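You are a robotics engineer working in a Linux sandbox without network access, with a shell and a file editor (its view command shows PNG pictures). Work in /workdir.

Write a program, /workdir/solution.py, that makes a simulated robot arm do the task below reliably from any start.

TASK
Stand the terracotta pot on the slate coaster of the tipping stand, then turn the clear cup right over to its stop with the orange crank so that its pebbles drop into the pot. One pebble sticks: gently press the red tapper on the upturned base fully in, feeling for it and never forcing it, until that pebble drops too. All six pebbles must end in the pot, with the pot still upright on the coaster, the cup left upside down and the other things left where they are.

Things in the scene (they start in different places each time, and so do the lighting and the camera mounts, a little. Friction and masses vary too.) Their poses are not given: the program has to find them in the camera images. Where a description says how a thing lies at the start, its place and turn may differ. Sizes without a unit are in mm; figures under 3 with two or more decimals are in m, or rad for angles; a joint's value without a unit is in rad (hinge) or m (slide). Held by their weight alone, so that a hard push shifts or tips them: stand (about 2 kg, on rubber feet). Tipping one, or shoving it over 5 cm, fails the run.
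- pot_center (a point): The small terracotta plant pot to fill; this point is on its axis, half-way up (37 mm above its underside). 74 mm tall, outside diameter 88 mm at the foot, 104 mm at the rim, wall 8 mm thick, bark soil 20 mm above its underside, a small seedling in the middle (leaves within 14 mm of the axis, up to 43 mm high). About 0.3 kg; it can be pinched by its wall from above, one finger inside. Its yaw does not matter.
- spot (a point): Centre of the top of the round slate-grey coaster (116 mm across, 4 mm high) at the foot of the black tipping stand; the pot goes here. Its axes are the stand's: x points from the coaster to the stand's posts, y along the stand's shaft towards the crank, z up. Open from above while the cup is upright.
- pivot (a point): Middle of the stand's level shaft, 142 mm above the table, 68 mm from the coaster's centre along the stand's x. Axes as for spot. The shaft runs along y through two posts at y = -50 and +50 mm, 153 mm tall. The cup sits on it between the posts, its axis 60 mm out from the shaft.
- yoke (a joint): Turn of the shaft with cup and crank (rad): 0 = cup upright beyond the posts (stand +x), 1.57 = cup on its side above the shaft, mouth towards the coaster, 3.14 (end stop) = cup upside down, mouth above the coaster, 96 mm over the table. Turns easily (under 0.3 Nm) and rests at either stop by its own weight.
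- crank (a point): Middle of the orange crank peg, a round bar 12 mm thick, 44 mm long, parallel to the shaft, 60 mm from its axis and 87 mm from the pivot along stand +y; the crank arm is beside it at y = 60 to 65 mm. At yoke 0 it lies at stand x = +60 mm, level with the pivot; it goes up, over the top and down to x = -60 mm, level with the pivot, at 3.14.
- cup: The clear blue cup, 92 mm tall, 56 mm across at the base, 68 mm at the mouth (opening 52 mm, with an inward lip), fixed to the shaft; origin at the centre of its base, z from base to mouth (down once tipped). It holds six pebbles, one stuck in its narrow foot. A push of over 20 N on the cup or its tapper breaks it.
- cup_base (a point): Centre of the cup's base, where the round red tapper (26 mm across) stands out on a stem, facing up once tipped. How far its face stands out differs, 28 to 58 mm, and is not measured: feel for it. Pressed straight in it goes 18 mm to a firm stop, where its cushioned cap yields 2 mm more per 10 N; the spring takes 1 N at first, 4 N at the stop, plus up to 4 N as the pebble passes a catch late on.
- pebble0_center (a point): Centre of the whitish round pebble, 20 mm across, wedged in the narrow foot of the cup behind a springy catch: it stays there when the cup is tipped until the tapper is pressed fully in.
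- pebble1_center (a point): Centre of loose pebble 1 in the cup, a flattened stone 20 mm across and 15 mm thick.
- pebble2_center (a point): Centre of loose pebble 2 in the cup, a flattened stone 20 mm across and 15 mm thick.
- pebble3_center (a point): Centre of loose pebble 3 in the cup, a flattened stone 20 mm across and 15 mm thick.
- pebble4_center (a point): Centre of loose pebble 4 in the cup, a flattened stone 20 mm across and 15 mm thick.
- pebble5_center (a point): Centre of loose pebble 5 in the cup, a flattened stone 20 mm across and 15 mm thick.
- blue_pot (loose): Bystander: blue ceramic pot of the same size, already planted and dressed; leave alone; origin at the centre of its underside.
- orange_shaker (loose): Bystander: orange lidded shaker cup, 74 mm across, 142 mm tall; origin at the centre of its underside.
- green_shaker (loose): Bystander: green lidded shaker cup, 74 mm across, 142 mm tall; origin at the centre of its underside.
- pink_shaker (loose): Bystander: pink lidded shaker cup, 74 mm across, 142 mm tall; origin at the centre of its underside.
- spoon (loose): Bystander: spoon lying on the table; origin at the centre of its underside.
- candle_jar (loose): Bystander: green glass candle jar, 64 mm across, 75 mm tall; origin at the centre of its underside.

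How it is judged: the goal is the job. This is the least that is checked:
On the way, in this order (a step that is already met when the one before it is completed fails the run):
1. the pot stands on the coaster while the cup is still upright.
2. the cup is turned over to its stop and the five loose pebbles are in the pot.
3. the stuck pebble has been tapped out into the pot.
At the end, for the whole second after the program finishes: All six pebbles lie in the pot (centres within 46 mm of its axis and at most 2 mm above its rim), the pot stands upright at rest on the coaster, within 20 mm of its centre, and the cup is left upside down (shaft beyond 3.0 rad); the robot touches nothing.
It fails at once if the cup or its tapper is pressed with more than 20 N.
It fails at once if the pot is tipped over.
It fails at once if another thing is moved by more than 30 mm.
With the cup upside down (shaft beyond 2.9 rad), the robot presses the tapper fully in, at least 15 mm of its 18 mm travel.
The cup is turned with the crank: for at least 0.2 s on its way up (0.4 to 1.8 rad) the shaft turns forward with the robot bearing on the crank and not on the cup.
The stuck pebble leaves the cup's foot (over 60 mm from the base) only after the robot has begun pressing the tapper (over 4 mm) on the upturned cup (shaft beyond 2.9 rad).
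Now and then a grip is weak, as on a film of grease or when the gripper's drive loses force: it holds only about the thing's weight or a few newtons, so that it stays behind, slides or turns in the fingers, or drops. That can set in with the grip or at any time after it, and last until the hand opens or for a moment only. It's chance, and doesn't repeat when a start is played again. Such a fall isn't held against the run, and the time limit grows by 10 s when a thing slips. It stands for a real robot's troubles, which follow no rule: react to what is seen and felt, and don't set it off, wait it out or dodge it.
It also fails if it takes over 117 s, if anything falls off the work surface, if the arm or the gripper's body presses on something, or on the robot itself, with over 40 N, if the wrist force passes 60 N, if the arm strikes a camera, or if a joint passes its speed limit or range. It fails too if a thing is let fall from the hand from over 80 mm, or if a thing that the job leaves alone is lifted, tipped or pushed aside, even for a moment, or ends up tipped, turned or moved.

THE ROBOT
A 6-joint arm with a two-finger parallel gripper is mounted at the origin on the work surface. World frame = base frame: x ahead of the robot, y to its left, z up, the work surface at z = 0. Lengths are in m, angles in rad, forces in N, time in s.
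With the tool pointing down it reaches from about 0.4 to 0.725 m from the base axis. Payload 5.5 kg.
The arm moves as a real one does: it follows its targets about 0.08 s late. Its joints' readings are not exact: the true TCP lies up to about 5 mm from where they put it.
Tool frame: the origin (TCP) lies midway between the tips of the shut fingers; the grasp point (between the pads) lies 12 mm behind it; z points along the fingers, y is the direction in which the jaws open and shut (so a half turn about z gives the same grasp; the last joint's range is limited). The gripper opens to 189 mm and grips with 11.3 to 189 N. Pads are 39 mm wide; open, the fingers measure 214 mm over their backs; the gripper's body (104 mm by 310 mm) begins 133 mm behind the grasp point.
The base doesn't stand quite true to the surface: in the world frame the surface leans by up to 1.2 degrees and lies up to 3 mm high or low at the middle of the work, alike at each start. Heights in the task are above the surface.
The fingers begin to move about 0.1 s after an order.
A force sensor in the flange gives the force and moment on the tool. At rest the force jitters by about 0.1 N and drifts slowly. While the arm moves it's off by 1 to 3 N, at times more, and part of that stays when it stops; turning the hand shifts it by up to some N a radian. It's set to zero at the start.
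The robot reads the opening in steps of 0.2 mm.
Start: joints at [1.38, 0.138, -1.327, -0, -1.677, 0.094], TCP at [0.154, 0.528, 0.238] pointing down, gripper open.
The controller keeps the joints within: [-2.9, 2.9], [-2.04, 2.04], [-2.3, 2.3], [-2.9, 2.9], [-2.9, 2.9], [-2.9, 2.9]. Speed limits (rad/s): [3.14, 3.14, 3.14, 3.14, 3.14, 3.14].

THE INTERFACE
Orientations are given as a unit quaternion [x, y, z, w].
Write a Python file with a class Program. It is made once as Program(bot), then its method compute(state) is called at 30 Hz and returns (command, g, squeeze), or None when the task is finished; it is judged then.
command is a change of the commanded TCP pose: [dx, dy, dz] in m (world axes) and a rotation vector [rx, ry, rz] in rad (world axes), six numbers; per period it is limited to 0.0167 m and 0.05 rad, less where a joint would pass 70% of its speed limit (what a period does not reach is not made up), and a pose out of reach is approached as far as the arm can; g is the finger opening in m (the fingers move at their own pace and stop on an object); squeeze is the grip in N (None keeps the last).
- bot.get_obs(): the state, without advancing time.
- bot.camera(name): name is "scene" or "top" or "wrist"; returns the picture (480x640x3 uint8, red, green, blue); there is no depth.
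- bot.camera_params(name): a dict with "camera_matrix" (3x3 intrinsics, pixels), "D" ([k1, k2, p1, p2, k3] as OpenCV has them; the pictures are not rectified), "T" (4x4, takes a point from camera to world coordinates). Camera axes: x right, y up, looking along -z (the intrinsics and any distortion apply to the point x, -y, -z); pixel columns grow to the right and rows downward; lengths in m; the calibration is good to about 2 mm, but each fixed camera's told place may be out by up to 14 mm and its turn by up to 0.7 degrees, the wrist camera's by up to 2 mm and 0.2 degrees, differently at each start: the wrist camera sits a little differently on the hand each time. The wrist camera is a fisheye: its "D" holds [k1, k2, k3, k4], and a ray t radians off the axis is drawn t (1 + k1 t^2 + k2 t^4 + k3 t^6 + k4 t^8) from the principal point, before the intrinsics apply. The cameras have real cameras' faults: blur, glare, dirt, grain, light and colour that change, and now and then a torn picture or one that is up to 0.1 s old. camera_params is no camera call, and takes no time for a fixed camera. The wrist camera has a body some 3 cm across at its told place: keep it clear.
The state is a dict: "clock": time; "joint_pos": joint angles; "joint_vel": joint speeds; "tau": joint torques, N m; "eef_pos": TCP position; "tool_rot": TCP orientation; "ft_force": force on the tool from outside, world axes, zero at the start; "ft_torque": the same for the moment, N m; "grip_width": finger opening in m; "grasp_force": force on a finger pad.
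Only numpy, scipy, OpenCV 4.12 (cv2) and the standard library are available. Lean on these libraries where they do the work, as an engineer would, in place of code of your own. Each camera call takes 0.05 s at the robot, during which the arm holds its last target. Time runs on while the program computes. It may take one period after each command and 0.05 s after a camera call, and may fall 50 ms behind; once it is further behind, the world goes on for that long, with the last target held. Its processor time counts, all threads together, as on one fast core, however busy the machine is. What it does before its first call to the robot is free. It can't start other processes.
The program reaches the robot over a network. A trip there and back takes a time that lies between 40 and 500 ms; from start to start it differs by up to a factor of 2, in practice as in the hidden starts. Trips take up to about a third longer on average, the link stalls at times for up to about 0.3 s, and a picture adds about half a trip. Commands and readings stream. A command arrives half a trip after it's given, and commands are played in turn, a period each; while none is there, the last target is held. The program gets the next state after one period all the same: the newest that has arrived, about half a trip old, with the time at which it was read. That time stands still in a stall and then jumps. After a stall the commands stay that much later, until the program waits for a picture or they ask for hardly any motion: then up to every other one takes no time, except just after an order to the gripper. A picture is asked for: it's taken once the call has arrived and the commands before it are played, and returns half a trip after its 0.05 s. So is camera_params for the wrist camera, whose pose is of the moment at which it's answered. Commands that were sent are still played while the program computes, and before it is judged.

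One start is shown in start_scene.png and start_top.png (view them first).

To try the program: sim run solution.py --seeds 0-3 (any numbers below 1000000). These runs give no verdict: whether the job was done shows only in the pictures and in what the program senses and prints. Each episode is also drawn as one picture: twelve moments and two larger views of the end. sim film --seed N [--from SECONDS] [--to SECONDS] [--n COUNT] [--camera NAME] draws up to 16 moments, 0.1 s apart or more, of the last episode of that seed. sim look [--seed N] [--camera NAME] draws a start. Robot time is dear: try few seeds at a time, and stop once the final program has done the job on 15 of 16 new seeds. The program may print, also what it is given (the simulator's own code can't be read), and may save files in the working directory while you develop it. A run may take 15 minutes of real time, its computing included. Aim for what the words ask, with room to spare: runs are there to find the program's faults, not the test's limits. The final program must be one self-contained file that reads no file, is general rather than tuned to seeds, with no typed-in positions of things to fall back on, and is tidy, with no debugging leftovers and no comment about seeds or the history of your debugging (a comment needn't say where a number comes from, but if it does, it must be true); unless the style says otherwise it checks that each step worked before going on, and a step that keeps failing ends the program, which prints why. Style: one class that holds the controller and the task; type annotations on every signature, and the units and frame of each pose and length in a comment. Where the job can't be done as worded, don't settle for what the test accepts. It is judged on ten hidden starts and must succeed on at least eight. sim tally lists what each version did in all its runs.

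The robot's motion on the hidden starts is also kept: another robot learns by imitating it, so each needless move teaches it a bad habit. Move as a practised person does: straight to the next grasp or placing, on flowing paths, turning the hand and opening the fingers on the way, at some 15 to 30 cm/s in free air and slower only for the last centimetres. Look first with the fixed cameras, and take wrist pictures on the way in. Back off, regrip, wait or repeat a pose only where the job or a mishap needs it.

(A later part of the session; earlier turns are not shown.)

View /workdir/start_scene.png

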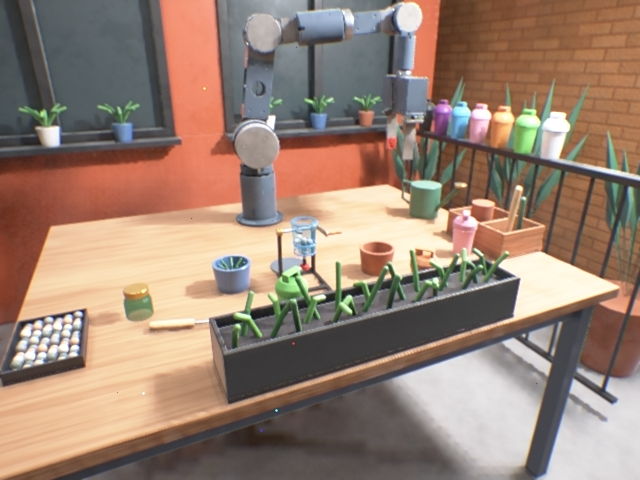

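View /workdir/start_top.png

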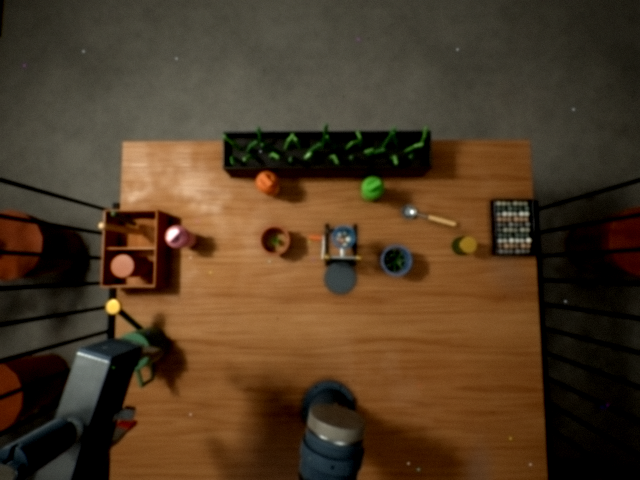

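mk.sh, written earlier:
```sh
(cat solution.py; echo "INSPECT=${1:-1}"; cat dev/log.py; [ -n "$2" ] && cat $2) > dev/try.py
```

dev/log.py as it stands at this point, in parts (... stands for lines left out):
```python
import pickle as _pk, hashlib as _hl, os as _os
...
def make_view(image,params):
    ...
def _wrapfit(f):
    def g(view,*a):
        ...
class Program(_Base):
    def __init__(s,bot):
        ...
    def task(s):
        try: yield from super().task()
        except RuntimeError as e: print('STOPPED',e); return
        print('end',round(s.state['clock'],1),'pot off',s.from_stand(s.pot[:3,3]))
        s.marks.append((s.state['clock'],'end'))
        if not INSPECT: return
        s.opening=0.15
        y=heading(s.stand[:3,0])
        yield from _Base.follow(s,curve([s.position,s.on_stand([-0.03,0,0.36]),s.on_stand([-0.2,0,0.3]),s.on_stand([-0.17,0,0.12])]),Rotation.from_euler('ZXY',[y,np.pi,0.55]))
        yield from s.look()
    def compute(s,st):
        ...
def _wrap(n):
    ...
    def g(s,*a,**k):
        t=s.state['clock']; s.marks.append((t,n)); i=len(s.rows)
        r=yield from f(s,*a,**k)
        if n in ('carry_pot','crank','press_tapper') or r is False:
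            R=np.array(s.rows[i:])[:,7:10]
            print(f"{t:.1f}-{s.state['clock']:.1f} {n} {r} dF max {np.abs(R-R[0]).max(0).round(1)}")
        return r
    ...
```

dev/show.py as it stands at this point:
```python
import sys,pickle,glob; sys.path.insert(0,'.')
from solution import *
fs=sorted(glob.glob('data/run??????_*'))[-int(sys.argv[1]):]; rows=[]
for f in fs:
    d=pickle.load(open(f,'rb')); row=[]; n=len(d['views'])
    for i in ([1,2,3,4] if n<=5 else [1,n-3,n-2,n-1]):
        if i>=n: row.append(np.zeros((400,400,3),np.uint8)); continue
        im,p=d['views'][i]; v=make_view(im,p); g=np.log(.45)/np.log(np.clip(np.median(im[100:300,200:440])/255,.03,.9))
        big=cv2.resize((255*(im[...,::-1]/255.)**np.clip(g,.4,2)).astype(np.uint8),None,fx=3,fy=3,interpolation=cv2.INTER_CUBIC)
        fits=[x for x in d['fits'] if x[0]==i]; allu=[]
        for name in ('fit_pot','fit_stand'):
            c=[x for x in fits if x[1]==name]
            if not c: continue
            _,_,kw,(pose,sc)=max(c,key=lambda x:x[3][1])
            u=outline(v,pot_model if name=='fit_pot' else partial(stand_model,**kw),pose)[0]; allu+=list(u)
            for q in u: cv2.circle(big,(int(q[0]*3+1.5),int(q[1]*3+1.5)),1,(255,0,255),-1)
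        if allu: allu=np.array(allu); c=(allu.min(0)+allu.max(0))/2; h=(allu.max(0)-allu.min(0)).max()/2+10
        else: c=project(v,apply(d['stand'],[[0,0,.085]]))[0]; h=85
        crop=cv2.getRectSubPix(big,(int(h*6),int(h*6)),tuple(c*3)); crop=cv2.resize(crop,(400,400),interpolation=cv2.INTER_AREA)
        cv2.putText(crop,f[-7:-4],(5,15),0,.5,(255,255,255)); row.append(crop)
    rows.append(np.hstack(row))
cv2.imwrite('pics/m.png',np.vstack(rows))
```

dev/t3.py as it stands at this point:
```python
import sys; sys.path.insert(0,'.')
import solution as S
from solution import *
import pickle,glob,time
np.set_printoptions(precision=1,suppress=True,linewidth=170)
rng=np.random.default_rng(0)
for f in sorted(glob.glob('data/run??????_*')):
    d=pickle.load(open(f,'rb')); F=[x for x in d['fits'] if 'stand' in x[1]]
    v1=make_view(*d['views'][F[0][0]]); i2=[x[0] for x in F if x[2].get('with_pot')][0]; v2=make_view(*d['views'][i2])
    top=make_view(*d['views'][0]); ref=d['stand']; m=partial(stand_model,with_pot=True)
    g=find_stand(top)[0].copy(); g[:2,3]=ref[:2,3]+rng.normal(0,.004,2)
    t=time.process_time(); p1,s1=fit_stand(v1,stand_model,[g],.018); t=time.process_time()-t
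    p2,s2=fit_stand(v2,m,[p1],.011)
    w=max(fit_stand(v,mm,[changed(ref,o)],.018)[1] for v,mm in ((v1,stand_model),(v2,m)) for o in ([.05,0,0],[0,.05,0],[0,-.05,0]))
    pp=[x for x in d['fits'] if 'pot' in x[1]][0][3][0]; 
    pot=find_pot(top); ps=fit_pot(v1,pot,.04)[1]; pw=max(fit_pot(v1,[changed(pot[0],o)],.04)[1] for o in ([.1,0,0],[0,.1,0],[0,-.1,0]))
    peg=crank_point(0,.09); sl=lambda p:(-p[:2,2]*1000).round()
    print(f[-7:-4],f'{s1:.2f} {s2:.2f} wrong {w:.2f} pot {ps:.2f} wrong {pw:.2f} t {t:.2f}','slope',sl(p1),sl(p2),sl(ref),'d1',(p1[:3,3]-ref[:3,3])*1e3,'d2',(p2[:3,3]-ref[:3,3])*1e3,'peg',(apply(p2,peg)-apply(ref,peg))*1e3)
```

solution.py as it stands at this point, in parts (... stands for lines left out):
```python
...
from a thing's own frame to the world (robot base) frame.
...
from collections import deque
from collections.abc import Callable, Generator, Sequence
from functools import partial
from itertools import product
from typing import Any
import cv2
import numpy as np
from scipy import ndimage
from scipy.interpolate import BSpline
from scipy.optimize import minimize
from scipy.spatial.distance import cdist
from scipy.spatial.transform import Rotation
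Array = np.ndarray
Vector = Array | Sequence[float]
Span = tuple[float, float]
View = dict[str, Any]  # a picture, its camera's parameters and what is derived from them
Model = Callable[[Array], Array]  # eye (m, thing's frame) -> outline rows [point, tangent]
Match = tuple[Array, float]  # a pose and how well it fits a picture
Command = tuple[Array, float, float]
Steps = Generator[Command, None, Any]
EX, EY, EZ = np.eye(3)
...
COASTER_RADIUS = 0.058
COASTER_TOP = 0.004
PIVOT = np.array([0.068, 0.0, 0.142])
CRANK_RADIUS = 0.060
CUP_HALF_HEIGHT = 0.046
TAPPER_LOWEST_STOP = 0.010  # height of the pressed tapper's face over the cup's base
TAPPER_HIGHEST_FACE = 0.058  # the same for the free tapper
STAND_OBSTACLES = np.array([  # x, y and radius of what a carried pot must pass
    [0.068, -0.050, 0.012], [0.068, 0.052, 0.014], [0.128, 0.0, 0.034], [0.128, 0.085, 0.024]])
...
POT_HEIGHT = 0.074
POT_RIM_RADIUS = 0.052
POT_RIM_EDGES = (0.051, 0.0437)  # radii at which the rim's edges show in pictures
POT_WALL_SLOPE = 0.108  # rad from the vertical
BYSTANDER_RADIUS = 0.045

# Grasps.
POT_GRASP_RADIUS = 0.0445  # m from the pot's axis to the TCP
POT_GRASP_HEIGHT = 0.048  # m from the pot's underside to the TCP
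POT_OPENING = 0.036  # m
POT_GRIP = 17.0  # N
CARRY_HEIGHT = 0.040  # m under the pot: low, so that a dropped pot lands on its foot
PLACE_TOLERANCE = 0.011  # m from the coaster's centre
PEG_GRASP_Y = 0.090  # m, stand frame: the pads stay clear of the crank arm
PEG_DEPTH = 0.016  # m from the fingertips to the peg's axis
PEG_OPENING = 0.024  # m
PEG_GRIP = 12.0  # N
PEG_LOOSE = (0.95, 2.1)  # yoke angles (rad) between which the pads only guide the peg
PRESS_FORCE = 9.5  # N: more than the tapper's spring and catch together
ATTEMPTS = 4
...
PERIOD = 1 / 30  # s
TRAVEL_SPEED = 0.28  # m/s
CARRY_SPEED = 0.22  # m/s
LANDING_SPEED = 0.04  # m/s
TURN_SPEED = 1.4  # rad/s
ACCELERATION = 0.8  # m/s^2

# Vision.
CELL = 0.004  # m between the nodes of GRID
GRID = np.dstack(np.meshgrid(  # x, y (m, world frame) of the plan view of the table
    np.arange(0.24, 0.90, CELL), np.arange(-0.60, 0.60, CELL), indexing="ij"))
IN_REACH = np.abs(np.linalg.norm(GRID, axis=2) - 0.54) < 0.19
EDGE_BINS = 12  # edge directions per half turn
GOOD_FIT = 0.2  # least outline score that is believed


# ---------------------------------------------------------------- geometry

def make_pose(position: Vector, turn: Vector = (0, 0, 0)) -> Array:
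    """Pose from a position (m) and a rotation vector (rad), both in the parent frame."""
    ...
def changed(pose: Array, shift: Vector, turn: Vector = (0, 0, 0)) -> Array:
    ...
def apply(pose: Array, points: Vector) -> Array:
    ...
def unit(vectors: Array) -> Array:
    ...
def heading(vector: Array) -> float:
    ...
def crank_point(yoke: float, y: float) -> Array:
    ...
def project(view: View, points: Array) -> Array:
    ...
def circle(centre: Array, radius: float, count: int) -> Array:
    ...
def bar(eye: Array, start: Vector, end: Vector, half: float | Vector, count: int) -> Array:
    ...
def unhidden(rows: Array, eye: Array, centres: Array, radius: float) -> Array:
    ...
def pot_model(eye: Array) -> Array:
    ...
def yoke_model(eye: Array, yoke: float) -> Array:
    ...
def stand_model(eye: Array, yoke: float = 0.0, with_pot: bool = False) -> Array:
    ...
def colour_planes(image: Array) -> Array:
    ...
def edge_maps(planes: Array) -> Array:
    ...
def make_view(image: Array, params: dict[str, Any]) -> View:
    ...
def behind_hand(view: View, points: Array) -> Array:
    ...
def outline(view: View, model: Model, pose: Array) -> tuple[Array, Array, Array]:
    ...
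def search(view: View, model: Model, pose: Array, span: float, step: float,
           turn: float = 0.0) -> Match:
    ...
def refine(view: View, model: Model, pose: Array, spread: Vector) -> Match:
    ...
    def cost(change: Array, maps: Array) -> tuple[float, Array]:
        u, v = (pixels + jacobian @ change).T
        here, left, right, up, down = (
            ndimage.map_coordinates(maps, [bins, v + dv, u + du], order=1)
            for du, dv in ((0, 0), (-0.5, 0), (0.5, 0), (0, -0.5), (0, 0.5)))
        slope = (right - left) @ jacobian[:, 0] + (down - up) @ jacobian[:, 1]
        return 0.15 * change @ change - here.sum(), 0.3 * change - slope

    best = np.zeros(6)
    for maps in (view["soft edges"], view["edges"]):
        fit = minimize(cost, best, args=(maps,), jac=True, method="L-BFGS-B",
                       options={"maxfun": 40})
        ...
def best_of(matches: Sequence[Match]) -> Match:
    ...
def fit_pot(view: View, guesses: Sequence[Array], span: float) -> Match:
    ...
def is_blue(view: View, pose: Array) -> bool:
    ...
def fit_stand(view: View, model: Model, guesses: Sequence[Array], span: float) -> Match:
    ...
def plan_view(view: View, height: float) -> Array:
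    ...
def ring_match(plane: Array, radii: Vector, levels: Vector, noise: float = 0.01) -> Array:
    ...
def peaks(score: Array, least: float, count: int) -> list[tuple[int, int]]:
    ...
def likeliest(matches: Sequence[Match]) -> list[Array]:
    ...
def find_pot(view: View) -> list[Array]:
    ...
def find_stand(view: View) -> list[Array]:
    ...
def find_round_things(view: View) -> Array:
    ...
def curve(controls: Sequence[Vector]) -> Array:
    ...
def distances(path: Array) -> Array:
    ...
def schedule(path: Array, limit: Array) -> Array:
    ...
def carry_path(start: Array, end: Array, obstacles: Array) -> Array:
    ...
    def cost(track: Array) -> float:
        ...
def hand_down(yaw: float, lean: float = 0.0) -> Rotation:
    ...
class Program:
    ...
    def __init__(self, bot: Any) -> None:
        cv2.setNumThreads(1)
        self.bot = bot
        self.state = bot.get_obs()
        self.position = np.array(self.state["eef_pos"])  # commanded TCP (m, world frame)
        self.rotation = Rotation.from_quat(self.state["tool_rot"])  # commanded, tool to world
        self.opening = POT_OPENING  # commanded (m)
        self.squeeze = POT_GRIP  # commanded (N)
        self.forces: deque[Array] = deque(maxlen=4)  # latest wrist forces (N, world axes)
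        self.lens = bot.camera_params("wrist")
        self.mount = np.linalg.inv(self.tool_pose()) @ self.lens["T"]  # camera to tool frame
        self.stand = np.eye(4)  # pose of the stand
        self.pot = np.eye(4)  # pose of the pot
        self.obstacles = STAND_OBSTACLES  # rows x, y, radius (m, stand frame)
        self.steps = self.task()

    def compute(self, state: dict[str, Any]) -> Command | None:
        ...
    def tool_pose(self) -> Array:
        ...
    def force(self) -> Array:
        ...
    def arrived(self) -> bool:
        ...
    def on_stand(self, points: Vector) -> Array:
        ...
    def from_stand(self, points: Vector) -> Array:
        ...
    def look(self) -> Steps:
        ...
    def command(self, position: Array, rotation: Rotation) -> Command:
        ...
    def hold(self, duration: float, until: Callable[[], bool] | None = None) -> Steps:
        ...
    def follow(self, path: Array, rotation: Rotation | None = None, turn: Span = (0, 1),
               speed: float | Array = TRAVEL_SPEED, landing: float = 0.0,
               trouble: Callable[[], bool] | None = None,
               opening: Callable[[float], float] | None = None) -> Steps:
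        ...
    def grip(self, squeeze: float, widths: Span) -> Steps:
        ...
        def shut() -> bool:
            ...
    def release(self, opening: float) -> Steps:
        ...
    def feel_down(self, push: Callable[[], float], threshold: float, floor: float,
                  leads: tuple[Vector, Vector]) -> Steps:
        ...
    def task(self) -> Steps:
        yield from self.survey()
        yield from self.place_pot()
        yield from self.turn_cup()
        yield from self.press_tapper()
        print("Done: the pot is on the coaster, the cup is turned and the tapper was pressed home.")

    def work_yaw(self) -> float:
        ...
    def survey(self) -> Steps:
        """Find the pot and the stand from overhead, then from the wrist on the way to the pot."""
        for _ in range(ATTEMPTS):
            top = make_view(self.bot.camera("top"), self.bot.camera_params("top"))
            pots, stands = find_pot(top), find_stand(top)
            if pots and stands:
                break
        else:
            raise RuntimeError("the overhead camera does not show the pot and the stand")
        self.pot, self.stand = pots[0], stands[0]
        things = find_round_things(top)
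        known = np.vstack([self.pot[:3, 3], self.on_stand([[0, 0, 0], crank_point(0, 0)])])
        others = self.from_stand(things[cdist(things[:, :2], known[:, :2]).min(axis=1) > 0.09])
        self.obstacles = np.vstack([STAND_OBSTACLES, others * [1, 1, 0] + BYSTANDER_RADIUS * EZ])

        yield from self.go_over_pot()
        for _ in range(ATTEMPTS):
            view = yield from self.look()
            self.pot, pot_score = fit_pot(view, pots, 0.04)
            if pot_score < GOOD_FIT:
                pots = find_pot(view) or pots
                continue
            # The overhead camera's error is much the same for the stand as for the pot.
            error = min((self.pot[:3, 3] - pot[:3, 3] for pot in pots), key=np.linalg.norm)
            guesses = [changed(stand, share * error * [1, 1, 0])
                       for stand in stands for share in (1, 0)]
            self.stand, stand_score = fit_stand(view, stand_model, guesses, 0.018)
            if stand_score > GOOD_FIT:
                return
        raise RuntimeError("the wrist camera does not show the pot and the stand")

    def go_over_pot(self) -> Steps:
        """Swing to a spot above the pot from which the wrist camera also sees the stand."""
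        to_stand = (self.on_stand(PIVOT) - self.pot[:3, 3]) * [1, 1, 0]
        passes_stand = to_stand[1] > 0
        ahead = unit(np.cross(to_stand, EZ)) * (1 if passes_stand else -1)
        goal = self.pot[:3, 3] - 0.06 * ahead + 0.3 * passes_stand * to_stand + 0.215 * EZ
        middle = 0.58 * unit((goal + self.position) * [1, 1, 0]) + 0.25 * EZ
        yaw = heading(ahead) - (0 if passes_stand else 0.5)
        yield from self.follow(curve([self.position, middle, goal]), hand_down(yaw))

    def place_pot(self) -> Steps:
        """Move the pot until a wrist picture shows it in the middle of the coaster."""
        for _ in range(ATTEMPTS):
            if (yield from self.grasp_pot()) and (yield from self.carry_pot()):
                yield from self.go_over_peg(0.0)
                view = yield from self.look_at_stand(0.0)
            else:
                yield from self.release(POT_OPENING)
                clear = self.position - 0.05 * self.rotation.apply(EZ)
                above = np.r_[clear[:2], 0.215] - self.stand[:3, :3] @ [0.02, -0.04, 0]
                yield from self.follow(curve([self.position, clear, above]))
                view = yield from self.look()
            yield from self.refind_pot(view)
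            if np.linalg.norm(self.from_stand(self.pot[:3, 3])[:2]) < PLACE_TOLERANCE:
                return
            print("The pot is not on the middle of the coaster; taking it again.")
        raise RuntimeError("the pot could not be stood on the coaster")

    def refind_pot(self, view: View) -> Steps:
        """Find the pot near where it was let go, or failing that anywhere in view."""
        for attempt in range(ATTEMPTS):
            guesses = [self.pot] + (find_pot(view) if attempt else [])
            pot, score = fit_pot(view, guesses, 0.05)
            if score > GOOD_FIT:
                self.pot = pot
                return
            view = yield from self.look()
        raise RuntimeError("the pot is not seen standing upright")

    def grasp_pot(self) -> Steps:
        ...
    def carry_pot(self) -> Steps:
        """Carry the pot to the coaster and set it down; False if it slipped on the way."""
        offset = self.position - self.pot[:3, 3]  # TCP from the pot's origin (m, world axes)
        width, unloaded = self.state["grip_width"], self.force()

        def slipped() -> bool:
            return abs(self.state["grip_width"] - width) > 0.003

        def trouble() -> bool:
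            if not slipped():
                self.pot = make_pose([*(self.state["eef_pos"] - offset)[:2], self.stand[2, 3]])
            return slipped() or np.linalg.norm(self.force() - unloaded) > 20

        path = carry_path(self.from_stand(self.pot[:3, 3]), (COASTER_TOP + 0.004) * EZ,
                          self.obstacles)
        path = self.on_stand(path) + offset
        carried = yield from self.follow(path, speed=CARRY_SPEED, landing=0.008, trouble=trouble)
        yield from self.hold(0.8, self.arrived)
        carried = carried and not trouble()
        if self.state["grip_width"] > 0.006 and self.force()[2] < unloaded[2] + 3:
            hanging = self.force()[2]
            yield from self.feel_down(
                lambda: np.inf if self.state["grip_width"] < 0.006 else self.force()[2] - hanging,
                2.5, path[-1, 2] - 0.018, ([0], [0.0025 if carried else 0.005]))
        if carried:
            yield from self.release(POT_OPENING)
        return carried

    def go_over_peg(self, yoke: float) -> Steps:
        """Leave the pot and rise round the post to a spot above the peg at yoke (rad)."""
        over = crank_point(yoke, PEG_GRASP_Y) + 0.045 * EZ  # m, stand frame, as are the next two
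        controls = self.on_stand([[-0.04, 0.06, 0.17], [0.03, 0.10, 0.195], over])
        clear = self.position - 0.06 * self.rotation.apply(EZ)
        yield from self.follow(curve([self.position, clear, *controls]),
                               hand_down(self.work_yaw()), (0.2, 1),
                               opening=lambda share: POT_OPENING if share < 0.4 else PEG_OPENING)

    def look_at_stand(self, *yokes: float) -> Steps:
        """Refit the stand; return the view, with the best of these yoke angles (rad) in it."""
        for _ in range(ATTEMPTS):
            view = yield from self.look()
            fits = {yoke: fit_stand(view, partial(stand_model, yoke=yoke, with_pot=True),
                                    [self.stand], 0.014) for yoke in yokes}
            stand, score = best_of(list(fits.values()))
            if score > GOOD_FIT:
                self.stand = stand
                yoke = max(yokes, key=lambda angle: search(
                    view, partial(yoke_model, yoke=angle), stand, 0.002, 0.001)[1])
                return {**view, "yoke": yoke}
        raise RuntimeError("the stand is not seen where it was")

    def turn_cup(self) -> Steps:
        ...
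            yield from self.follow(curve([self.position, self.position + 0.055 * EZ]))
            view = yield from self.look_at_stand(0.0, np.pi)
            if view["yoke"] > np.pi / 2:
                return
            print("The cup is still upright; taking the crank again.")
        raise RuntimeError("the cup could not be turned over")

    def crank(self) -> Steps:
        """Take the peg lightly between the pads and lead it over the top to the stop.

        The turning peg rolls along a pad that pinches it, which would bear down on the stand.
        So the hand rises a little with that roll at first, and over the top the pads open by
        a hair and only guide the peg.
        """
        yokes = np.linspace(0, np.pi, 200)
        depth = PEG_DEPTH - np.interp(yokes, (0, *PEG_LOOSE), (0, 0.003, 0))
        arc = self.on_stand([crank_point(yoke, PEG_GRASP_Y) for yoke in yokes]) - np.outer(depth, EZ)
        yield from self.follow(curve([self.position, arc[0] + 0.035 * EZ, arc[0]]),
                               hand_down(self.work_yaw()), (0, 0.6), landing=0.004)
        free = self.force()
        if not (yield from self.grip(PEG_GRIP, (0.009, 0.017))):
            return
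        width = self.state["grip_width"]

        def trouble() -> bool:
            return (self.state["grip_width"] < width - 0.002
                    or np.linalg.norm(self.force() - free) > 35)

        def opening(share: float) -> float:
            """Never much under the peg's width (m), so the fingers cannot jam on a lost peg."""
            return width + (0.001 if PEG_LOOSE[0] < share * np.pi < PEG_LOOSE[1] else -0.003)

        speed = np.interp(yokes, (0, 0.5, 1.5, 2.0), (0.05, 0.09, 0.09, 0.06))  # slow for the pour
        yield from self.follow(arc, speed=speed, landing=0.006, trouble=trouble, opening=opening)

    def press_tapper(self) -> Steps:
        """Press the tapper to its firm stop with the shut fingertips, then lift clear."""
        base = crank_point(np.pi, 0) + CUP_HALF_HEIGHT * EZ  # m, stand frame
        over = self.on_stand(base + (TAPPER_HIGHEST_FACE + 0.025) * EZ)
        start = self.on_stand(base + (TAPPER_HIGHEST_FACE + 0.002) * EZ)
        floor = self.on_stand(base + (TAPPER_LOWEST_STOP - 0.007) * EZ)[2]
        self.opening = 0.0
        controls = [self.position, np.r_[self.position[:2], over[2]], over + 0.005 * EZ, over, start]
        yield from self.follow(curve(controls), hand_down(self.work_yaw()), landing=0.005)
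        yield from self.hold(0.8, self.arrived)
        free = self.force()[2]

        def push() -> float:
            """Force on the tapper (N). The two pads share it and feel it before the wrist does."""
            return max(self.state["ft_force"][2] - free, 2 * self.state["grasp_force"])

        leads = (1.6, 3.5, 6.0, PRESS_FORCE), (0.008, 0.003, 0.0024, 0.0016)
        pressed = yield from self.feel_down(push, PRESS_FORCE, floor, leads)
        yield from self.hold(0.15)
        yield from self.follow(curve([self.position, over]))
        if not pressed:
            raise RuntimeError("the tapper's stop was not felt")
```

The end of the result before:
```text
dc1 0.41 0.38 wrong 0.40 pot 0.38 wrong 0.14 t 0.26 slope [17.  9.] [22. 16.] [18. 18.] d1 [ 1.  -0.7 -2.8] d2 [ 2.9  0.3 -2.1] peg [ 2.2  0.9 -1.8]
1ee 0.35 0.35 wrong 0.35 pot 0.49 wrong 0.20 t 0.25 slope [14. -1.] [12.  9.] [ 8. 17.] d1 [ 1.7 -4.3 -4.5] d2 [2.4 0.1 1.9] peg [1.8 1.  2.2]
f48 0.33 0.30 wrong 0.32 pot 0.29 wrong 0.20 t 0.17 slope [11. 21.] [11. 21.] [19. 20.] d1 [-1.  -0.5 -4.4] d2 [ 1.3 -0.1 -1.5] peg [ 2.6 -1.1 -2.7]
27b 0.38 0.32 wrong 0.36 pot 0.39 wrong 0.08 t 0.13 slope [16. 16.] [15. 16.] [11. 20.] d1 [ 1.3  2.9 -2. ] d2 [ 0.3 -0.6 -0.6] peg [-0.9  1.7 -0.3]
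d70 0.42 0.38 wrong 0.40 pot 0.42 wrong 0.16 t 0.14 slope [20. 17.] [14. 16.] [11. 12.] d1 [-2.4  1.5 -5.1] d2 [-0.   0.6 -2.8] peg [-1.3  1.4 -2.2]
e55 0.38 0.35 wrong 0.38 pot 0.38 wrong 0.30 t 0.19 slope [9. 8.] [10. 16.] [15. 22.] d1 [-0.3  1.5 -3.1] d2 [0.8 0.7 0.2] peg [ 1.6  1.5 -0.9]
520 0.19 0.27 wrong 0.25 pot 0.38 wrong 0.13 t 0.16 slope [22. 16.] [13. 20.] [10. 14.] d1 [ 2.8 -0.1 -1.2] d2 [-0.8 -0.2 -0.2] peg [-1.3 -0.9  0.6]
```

```bash
cd /workdir; python3 - <<'E'
s=open('solution.py').read()
def rep(a,b):
    global s
    assert s.count(a)==1,a
    s=s.replace(a,b)
def between(a,b,new):
    global s
    i=s.index(a); j=s.index(b) if b else len(s); s=s[:i]+new+s[j:]
rep('"maxfun": 40','"maxfun": 25')
rep("(0.028,)","(0.0285,)")
rep("GOOD_FIT = 0.2  # least outline score that is believed","GOOD_POT_FIT = 0.22  # least outline scores that are believed\nGOOD_STAND_FIT = 0.17")
rep("pot_score < GOOD_FIT","pot_score < GOOD_POT_FIT"); rep("stand_score > GOOD_FIT","stand_score > GOOD_STAND_FIT")
rep("""            if score > GOOD_FIT:
                self.pot = pot""","""            if score > GOOD_POT_FIT:
                self.pot = pot""")
between("    def place_pot","    def refind_pot",'''    def pot_is_placed(self) -> bool:
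        return bool(np.linalg.norm(self.from_stand(self.pot[:3, 3])[:2]) < PLACE_TOLERANCE)

    def place_pot(self) -> Steps:
        """Move the pot until the picture taken above the crank shows it on the coaster."""
        for _ in range(2 * ATTEMPTS):
            if self.pot_is_placed() or ((yield from self.grasp_pot())
                                        and (yield from self.carry_pot())):
                yield from self.go_over_peg()
                yield from self.refind_pot((yield from self.look_at_stand()))
                if self.pot_is_placed():
                    return
                print("The pot is off the middle of the coaster; taking it again.")
            else:
                print("The pot slipped; looking for it again.")
                yield from self.release(POT_OPENING)
                clear = self.position - 0.05 * self.rotation.apply(EZ)
                above = np.r_[self.pot[:2, 3] - 0.06 * self.stand[:2, 0], LOOK_HEIGHT]
                yield from self.follow(curve([self.position, clear, np.r_[clear[:2], above[2]], above]))
                yield from self.refind_pot((yield from self.look()))
        raise RuntimeError("the pot could not be stood on the coaster")

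''')
rep("to_stand + 0.215 * EZ","to_stand + LOOK_HEIGHT * EZ")
rep("PLACE_TOLERANCE =","LOOK_HEIGHT = 0.215  # m: TCP over the table for pictures of the pot, higher than the cup\nPLACE_TOLERANCE =")
between("    def go_over_peg","    def crank(self)",'''    def go_over_peg(self) -> Steps:
        """Leave the pot and rise round the post to a spot above the peg of the upright cup."""
        controls = [self.position]
        if self.position[2] < LOOK_HEIGHT / 2:
            controls += [self.position - 0.06 * self.rotation.apply(EZ),
                         self.on_stand([-0.04, 0.06, 0.17])]
        controls += [self.on_stand([0.03, 0.10, 0.195]),
                     self.on_stand(crank_point(0, PEG_GRASP_Y) + 0.045 * EZ)]
        yield from self.follow(curve(controls), hand_down(self.work_yaw()), (0.2, 1),
                               opening=lambda share: POT_OPENING if share < 0.4 else PEG_OPENING)

    def look_at_stand(self) -> Steps:
        """See at which stop the cup rests and refit the stand; return the wrist view."""
        for _ in range(ATTEMPTS):
            view = yield from self.look()
            self.yoke = max((0.0, np.pi), key=lambda yoke: search(
                view, partial(yoke_model, yoke=yoke), self.stand, 0.012, 0.0015, 0.03)[1])
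            model = partial(stand_model, yoke=self.yoke, with_pot=True)
            stand, score = fit_stand(view, model, [self.stand], 0.012)
            if score > GOOD_STAND_FIT:
                self.stand = stand
                return view
        raise RuntimeError("the stand is not seen where it was")

    def turn_cup(self) -> Steps:
        """Crank until a wrist picture shows the cup upside down."""
        for _ in range(ATTEMPTS):
            yield from self.crank()
            yield from self.release(PEG_OPENING)
            yield from self.follow(curve([self.position, self.position + 0.055 * EZ]))
            yield from self.look_at_stand()
            if self.yoke > np.pi / 2:
                return
            print("The cup is still upright; taking the crank again.")
        raise RuntimeError("the cup could not be turned over")

''')
rep("""        self.pot = np.eye(4)  # pose of the pot
""","""        self.pot = np.eye(4)  # pose of the pot
        self.yoke = 0.0  # turn of the shaft (rad) when last seen
""")
between("    def press_tapper",None,'''    def tap_pebble_out(self) -> Steps:
        """Press the tapper until its whole travel and its firm stop have been felt."""
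        for _ in range(2):
            if (yield from self.press_tapper()):
                return
            print("The tapper did not go fully in; looking again.")
            yield from self.look_at_stand()
        raise RuntimeError("the tapper could not be pressed home")

    def press_tapper(self) -> Steps:
        """Press with the shut fingertips and lift clear; return whether the tapper went home."""
        base = crank_point(np.pi, 0) + CUP_HALF_HEIGHT * EZ  # m, stand frame
        over = self.on_stand(base + (TAPPER_HIGHEST_FACE + 0.025) * EZ)
        start = self.on_stand(base + (TAPPER_HIGHEST_FACE + 0.002) * EZ)
        floor = self.on_stand(base + (TAPPER_LOWEST_STOP - 0.008) * EZ)[2]
        self.opening = 0.0
        controls = [self.position, np.r_[self.position[:2], over[2]], over + 0.005 * EZ, over, start]
        yield from self.follow(curve(controls), hand_down(self.work_yaw()), landing=0.005)
        yield from self.hold(0.8, self.arrived)
        free = self.force()[2] - 2 * self.state["grasp_force"]
        touch = over[2]  # height (m, world) at which the tapper's spring was first felt

        def push() -> float:
            """Force on the tapper (N): the two pads share it, and read it better than the wrist."""
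            nonlocal touch
            pads = 2 * self.state["grasp_force"]
            wrist = self.state["ft_force"][2] - free - 0.7  # less its jitter
            if pads < 0.2 and wrist < 1:
                touch = self.state["eef_pos"][2]
            return max(pads, wrist)

        leads = (1.6, 3.5, 6.0, PRESS_FORCE), (0.008, 0.003, 0.0024, 0.0016)
        stopped = yield from self.feel_down(push, PRESS_FORCE, floor, leads)
        travel = touch - self.state["eef_pos"][2]
        yield from self.hold(0.15)
        yield from self.follow(curve([self.position, over]))
        return stopped and travel > 0.015
''')
rep("""        yield from self.press_tapper()
        print("Done""","""        yield from self.tap_pebble_out()
        print("Done""")
open('solution.py','w').write(s)
E
sed -i 's/w=max(fit_stand(v,mm,\[changed(ref,o)\],.018)\[1\] for v,mm in ((v1,stand_model),(v2,m)) for o in (\[.05,0,0\],\[0,.05,0\],\[0,-.05,0\]))/w=max([0]+[q for p,q in (fit_stand(v,mm,[changed(ref,o)],.018) for v,mm in ((v1,stand_model),(v2,m)) for o in ([.07,0,0],[0,.07,0],[0,-.07,0],[-.07,0,0])) if np.linalg.norm(p[:3,3]-ref[:3,3])>.015])/' dev/t3.py; OMP_NUM_THREADS=1 python3 dev/t3.py
python3 - <<'E'
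s=open('/workdir/dev/log.py').read()
s=s.replace("""s.on_stand([-0.17,0,0.12])]),Rotation.from_euler('ZXY',[y,np.pi,0.55]))""","""s.on_stand([-0.13,0,0.10])]),Rotation.from_euler('ZXY',[y,np.pi,0.62]))""")
s=s.replace("""            print(f"{t:.1f}""","""            if n=='press_tapper': print('     pad peak N',round(2*np.array(s.rows[i:])[:,14].max(),1))
            print(f"{t:.1f}""")
open('/workdir/dev/log.py','w').write(s)
s=open('/workdir/dev/show.py').read()
s=s.replace("c=project(v,apply(d['stand'],[[0,0,.085]]))[0]; h=85","c=project(v,apply(d['stand'],[[0,0,.075]]))[0]; h=80")
open('/workdir/dev/show.py','w').write(s)
E
cat > dev/inj.py <<'E'

# dev only: let go of the pot / peg once, to exercise the recovery paths
_P2=Program
class Program(_P2):
    def __init__(s,bot):
        super().__init__(bot); s.k={}; s.mode=None
    def compute(s,st):
        c=super().compute(st)
        if c is None: return c
        if s.mode is None: s.mode=MODE(s)
        names=[m[1] for m in s.marks]
        for step,t0,t1,g in s.mode:
            if step in names:
                n=s.k[step]=s.k.get(step,0)+1
                if t0<n/30<t1 and names.count(step)==1 and 'release' not in names[names.index(step):]:
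                    if st['grip_width']>0.008 and not (step,'w') in s.k: s.k[step,'w']=st['grip_width']
                    c=(c[0],s.k[step,'w']+g,c[2])
        return c
def MODE(s):
    y=s.pot[1,3]
    if y>0.25: return [('carry_pot',0,0.45,0.002),('crank',1.35,2.1,0.006)]
    if y>0: return [('carry_pot',0.8,1.15,0.001),('crank',3.0,3.6,0.004)]
    return [('carry_pot',1.3,1.38,0.0004)]
E
sh dev/mk.sh 1 dev/inj.py; sim run dev/try.py --seeds 7,16,10; python3 dev/show.py 3
```

View /workdir/pics/m.png

```text
dc1 0.41 0.38 wrong 0.20 pot 0.38 wrong 0.14 t 0.11 slope [17.  9.] [22. 16.] [18. 18.] d1 [ 1.  -0.7 -2.8] d2 [ 2.9  0.3 -2.1] peg [ 2.2  0.9 -1.8]
1ee 0.35 0.35 wrong 0.20 pot 0.49 wrong 0.20 t 0.11 slope [14. -1.] [12.  9.] [ 8. 17.] d1 [ 1.7 -4.3 -4.5] d2 [2.4 0.1 1.9] peg [1.8 1.  2.2]
f48 0.33 0.30 wrong 0.16 pot 0.29 wrong 0.20 t 0.16 slope [11. 21.] [11. 21.] [19. 20.] d1 [-1.  -0.5 -4.4] d2 [ 1.3 -0.1 -1.5] peg [ 2.6 -1.1 -2.7]
27b 0.38 0.32 wrong 0.18 pot 0.39 wrong 0.08 t 0.12 slope [16. 16.] [15. 16.] [11. 20.] d1 [ 1.3  2.9 -2. ] d2 [ 0.3 -0.5 -0.6] peg [-0.8  1.7 -0.4]
d70 0.42 0.38 wrong 0.20 pot 0.42 wrong 0.16 t 0.15 slope [20. 17.] [14. 16.] [11. 12.] d1 [-2.4  1.5 -5.1] d2 [-0.   0.6 -2.8] peg [-1.3  1.4 -2.2]
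e55 0.38 0.35 wrong 0.25 pot 0.38 wrong 0.30 t 0.12 slope [9. 8.] [10. 16.] [15. 22.] d1 [-0.3  1.5 -3.1] d2 [0.8 0.7 0.2] peg [ 1.6  1.5 -0.9]
520 0.19 0.27 wrong 0.14 pot 0.38 wrong 0.13 t 0.14 slope [22. 16.] [13. 20.] [10. 14.] d1 [ 2.8 -0.2 -1.1] d2 [-0.7 -0.3 -0.1] peg [-1.3 -0.9  0.7]
seed 7: ran (35.28 s, 0.89 s of it while the program computed)
  peaks (forces smoothed over 0.04 s; joint_speed as a share of its limit): {'wrist_N': 28.51, 'joint_speed': 0.5}
  printed:
         fit_pot [0.4994 0.3158 0.0098]  0.4
         fit_stand [0.5508 0.0599 0.0013] [-0.0355 -0.0115  0.0154] 0.4
    5.5-6.8 carry_pot False dF max [5.  6.6 6.6]
    The pot slipped; looking for it again.
         fit_pot [0.4978 0.3155 0.0105]  0.41
    10.3-13.2 carry_pot True dF max [10.5  7.7 23.6]
         fit_stand [0.552  0.0596 0.0054] [-0.0305 -0.0073  0.0186] 0.36
         fit_pot [0.5532 0.0615 0.0095]  0.44
    15.3-18.8 crank None dF max [12.4  2.   5.4]
         fit_stand [0.5533 0.0597 0.0038] [-0.0357 -0.0143  0.0171] 0.38
    The cup is still upright; taking the crank again.
    20.2-24.8 crank None dF max [14.3  5.6 10.6]
         fit_stand [0.5512 0.058  0.0049] [-0.0374 -0.0119  0.0201] 0.41
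         pad peak N 11.1
    26.2-31.5 press_tapper True dF max [4.4 3.6 9.7]
    Done: the pot is on the coaster, the cup is turned and the tapper was pressed home.
    end 31.5 pot off [0.0019 0.0037 0.0045]
    data/run218024_bcc.pkl
seed 16: ran (26.92 s, 0.71 s of it while the program computed)
  peaks (forces smoothed over 0.04 s; joint_speed as a share of its limit): {'wrist_N': 14.79, 'joint_speed': 0.55}
  printed:
         fit_pot [0.5138 0.1909 0.0042]  0.39
         fit_stand [ 0.4673 -0.0096  0.0011] [-0.0628 -0.017   0.0159] 0.41
    5.9-8.8 carry_pot True dF max [ 4.   5.1 11.7]
         fit_stand [ 0.4693 -0.0099  0.0019] [-0.0617 -0.0103  0.0186] 0.33
         fit_pot [ 0.4659 -0.0078  0.0054]  0.37
    11.1-15.5 crank None dF max [14.7  5.5 11.1]
         fit_stand [ 0.4676 -0.0115  0.0032] [-0.0646 -0.021   0.0223] 0.32
         pad peak N 11.2
    16.9-23.1 press_tapper True dF max [5.8 4.9 9.2]
    Done: the pot is on the coaster, the cup is turned and the tapper was pressed home.
    end 23.1 pot off [-0.0018  0.0037  0.0022]
    data/run217997_c72.pkl
seed 10: ran (28.84 s, 0.62 s of it while the program computed)
  peaks (forces smoothed over 0.04 s; joint_speed as a share of its limit): {'wrist_N': 11.65, 'joint_speed': 0.69}
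  printed:
         fit_pot [ 0.3947 -0.1723 -0.0053]  0.4
         fit_stand [ 0.4903 -0.0365 -0.0022] [ 0.1552 -0.0197  0.0157] 0.37
    6.7-9.3 carry_pot True dF max [5.2 3.1 9.8]
         fit_stand [ 0.4917 -0.0366  0.0001] [ 0.1525 -0.0211  0.0131] 0.35
         fit_pot [ 0.4901 -0.0346  0.0015]  0.4
    11.7-16.1 crank None dF max [13.1  5.2  9.7]
         fit_stand [ 0.4898 -0.0369  0.0025] [ 0.1464 -0.0198  0.0139] 0.37
         pad peak N 11.5
    17.7-24.9 press_tapper True dF max [ 6.4  2.6 12. ]
    Done: the pot is on the coaster, the cup is turned and the tapper was pressed home.
    end 24.9 pot off [ 0.0005  0.0022 -0.0011]
    data/run218011_9da.pkl
seed 7 drawn, picture: /workdir/pics/film_14_7.png
seed 10 drawn, picture: /workdir/pics/film_14_10.png
seed 16 drawn, picture: /workdir/pics/film_14_16.png
3 run
```

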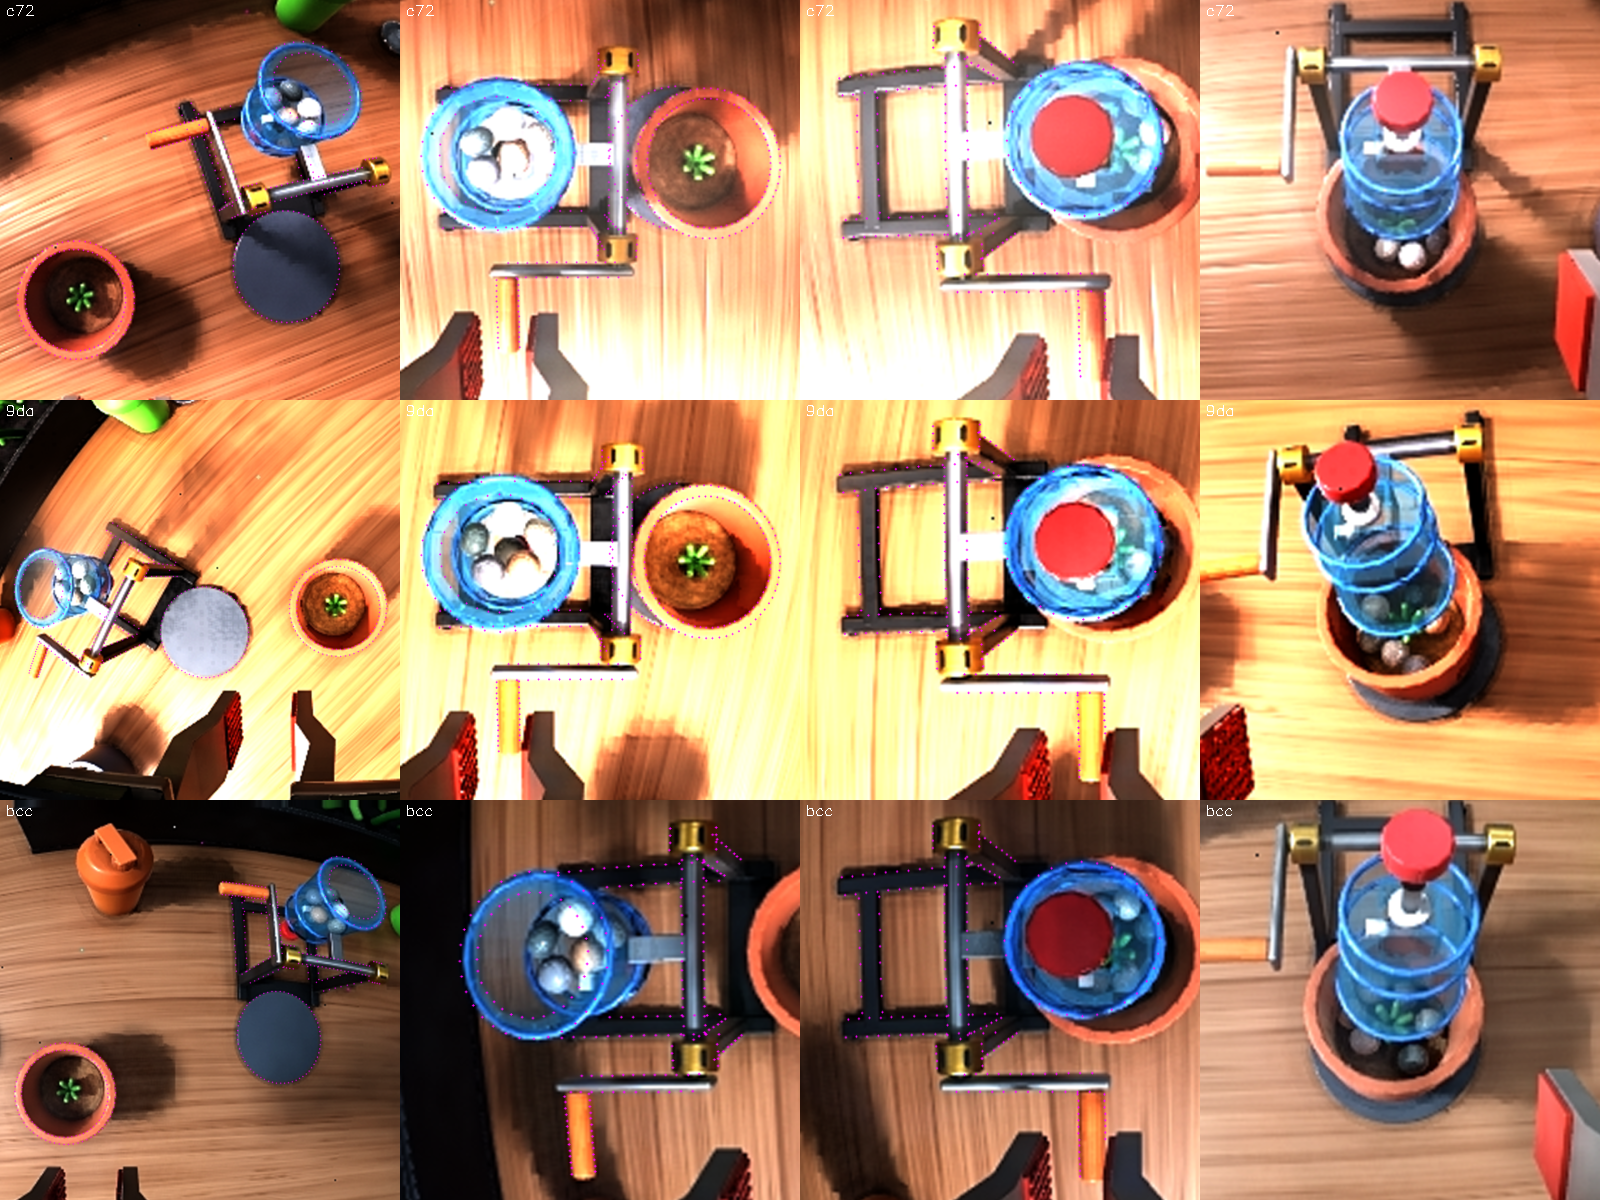

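```bash
cd /workdir; sed -i 's/(COASTER_TOP + 0.004) \* EZ/(COASTER_TOP + 0.006) * EZ/; s/path\[-1, 2\] - 0.018/path[-1, 2] - 0.020/' solution.py
python3 - <<'E'
s=open('/workdir/dev/log.py').read()
a=s.index("        s.opening=0.15"); b=s.index("        yield from s.look()")
s=s[:a]+'''        F=lambda *a,**k:_Base.follow(s,*a,**k)
        arc=s.on_stand([crank_point(y,PEG_GRASP_Y) for y in np.linspace(np.pi,0.9,200)])-0.017*EZ
        s.opening=PEG_OPENING
        yield from F(curve([s.position,np.r_[arc[0,:2],s.position[2]],arc[0]+.05*EZ,arc[0]]))
        s.opening=0.009; s.squeeze=12; yield from s.hold(0.35)
        yield from F(arc,speed=0.1,opening=lambda u:0.013 if u>.45 else 0.009)
        s.opening=0.04; yield from s.hold(0.3)
        yield from F(curve([s.position,s.position+.04*EZ,s.on_stand([0.02,.1,.2]),s.on_stand([-0.01,.09,.14])]))
'''+s[b:]
s=s.replace("""            if n=='press_tapper'""","""            if n=='carry_pot': print('     feel time',round(s.state['clock']-[m for m in s.marks if m[1] in('feel_down','carry_pot')][-1][0],1))
            if n=='press_tapper'""")
open('/workdir/dev/log.py','w').write(s)
s=open('/workdir/dev/show.py').read()
s=s.replace("[[0,0,.075]]))[0]; h=80","[[0,0,.04]]))[0]; h=60")
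open('/workdir/dev/show.py','w').write(s)
s=open('/workdir/dev/inj.py').read()
s=s[:s.index("    y=s.pot")]+'''    y=s.pot[1,3]
    if y>0.25: return [('carry_pot',0.9,1.3,0.012)]
    if y>0: return [('carry_pot',0.75,3,0.0045),('crank',3.0,3.6,0.01)]
    return [('carry_pot',1.2,1.5,0.012)]
'''
open('/workdir/dev/inj.py','w').write(s)
E
sh dev/mk.sh 1 dev/inj.py; sim run dev/try.py --seeds 12,15,14; python3 dev/show.py 3
```

View /workdir/pics/m.png

```text
seed 12: ran (36.84 s, 0.57 s of it while the program computed)
  peaks (forces smoothed over 0.04 s; joint_speed as a share of its limit): {'wrist_N': 22.93, 'joint_speed': 0.49}
  printed:
         fit_pot [0.5071 0.2931 0.01  ]  0.38
         fit_stand [0.5242 0.0489 0.0013] [-0.1376 -0.0082  0.0206] 0.41
         feel time 2.1
    5.8-7.8 carry_pot False dF max [3.8 6.8 7.9]
    The pot slipped; looking for it again.
         fit_pot [0.4753 0.1787 0.0042]  0.46
         feel time 1.4
    11.8-15.2 carry_pot True dF max [7.2 6.1 8.6]
         fit_stand [0.5257 0.0468 0.0041] [-0.1314 -0.0105  0.0182] 0.37
         fit_pot [0.5255 0.0496 0.0081]  0.38
    17.5-21.9 crank None dF max [13.3  5.5  9.4]
         fit_stand [0.5251 0.0469 0.0058] [-0.1374 -0.0112  0.0185] 0.4
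         pad peak N 11.0
    23.5-30.2 press_tapper True dF max [4.7 5.7 8.9]
    Done: the pot is on the coaster, the cup is turned and the tapper was pressed home.
    end 30.2 pot off [-0.      0.0027  0.0023]
    data/run218197_955.pkl
seed 15: ran (44.43 s, 0.79 s of it while the program computed)
  peaks (forces smoothed over 0.04 s; joint_speed as a share of its limit): {'wrist_N': 18.06, 'joint_speed': 0.5}
  printed:
         fit_pot [0.4937 0.2274 0.0053]  0.38
         fit_stand [0.5017 0.0737 0.002 ] [ 0.0114 -0.0145  0.0208] 0.4
         feel time 1.7
    5.8-9.4 carry_pot False dF max [ 3.7 10.3 10.6]
    The pot slipped; looking for it again.
         fit_pot [0.4609 0.1688 0.0031]  0.37
         feel time 1.4
    13.2-14.7 carry_pot False dF max [4.8 6.1 9.3]
    The pot slipped; looking for it again.
         fit_pot [0.4691 0.1757 0.0021]  0.4
         feel time 1.7
    18.3-21.9 carry_pot True dF max [ 4.9  3.3 10.9]
         fit_stand [0.5053 0.0715 0.0024] [ 0.0048 -0.0138  0.0187] 0.37
         fit_pot [0.5037 0.0749 0.0074]  0.39
    24.0-28.4 crank None dF max [14.5  5.5  8.9]
         fit_stand [0.5049 0.07   0.0063] [-0.0005 -0.0232  0.0186] 0.34
         pad peak N 10.9
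    29.8-37.8 press_tapper True dF max [ 6.2  3.5 10.9]
    Done: the pot is on the coaster, the cup is turned and the tapper was pressed home.
    end 37.8 pot off [-0.0012  0.005   0.0011]
    data/run218261_622.pkl
seed 14: ran (37.57 s, 0.71 s of it while the program computed)
  peaks (forces smoothed over 0.04 s; joint_speed as a share of its limit): {'wrist_N': 34.46, 'joint_speed': 0.43}
  printed:
         fit_pot [ 0.5808 -0.2034  0.0008]  0.36
         fit_stand [0.475  0.0619 0.0018] [ 0.2678 -0.021   0.0147] 0.37
         feel time 2.2
    6.7-8.9 carry_pot False dF max [ 4.   8.4 10.2]
    The pot slipped; looking for it again.
         fit_pot [ 0.4524 -0.0583 -0.0001]  0.39
         feel time 1.4
    12.4-15.7 carry_pot True dF max [7.5 3.  5.2]
         fit_stand [0.4741 0.0643 0.0022] [ 0.2643 -0.0193  0.0116] 0.24
         fit_pot [0.4742 0.063  0.006 ]  0.31
    17.9-22.3 crank None dF max [16.3  8.4 17.9]
         fit_stand [0.4714 0.0623 0.0045] [ 0.2656 -0.0197  0.0115] 0.27
         pad peak N 10.0
    23.7-31.0 press_tapper True dF max [4.9 3.6 9.3]
    Done: the pot is on the coaster, the cup is turned and the tapper was pressed home.
    end 31.0 pot off [ 0.0029 -0.0001  0.0015]
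    data/run218212_a1d.pkl
seed 12 drawn, picture: /workdir/pics/film_17_12.png
seed 14 drawn, picture: /workdir/pics/film_17_14.png
seed 15 drawn, picture: /workdir/pics/film_17_15.png
3 run
```

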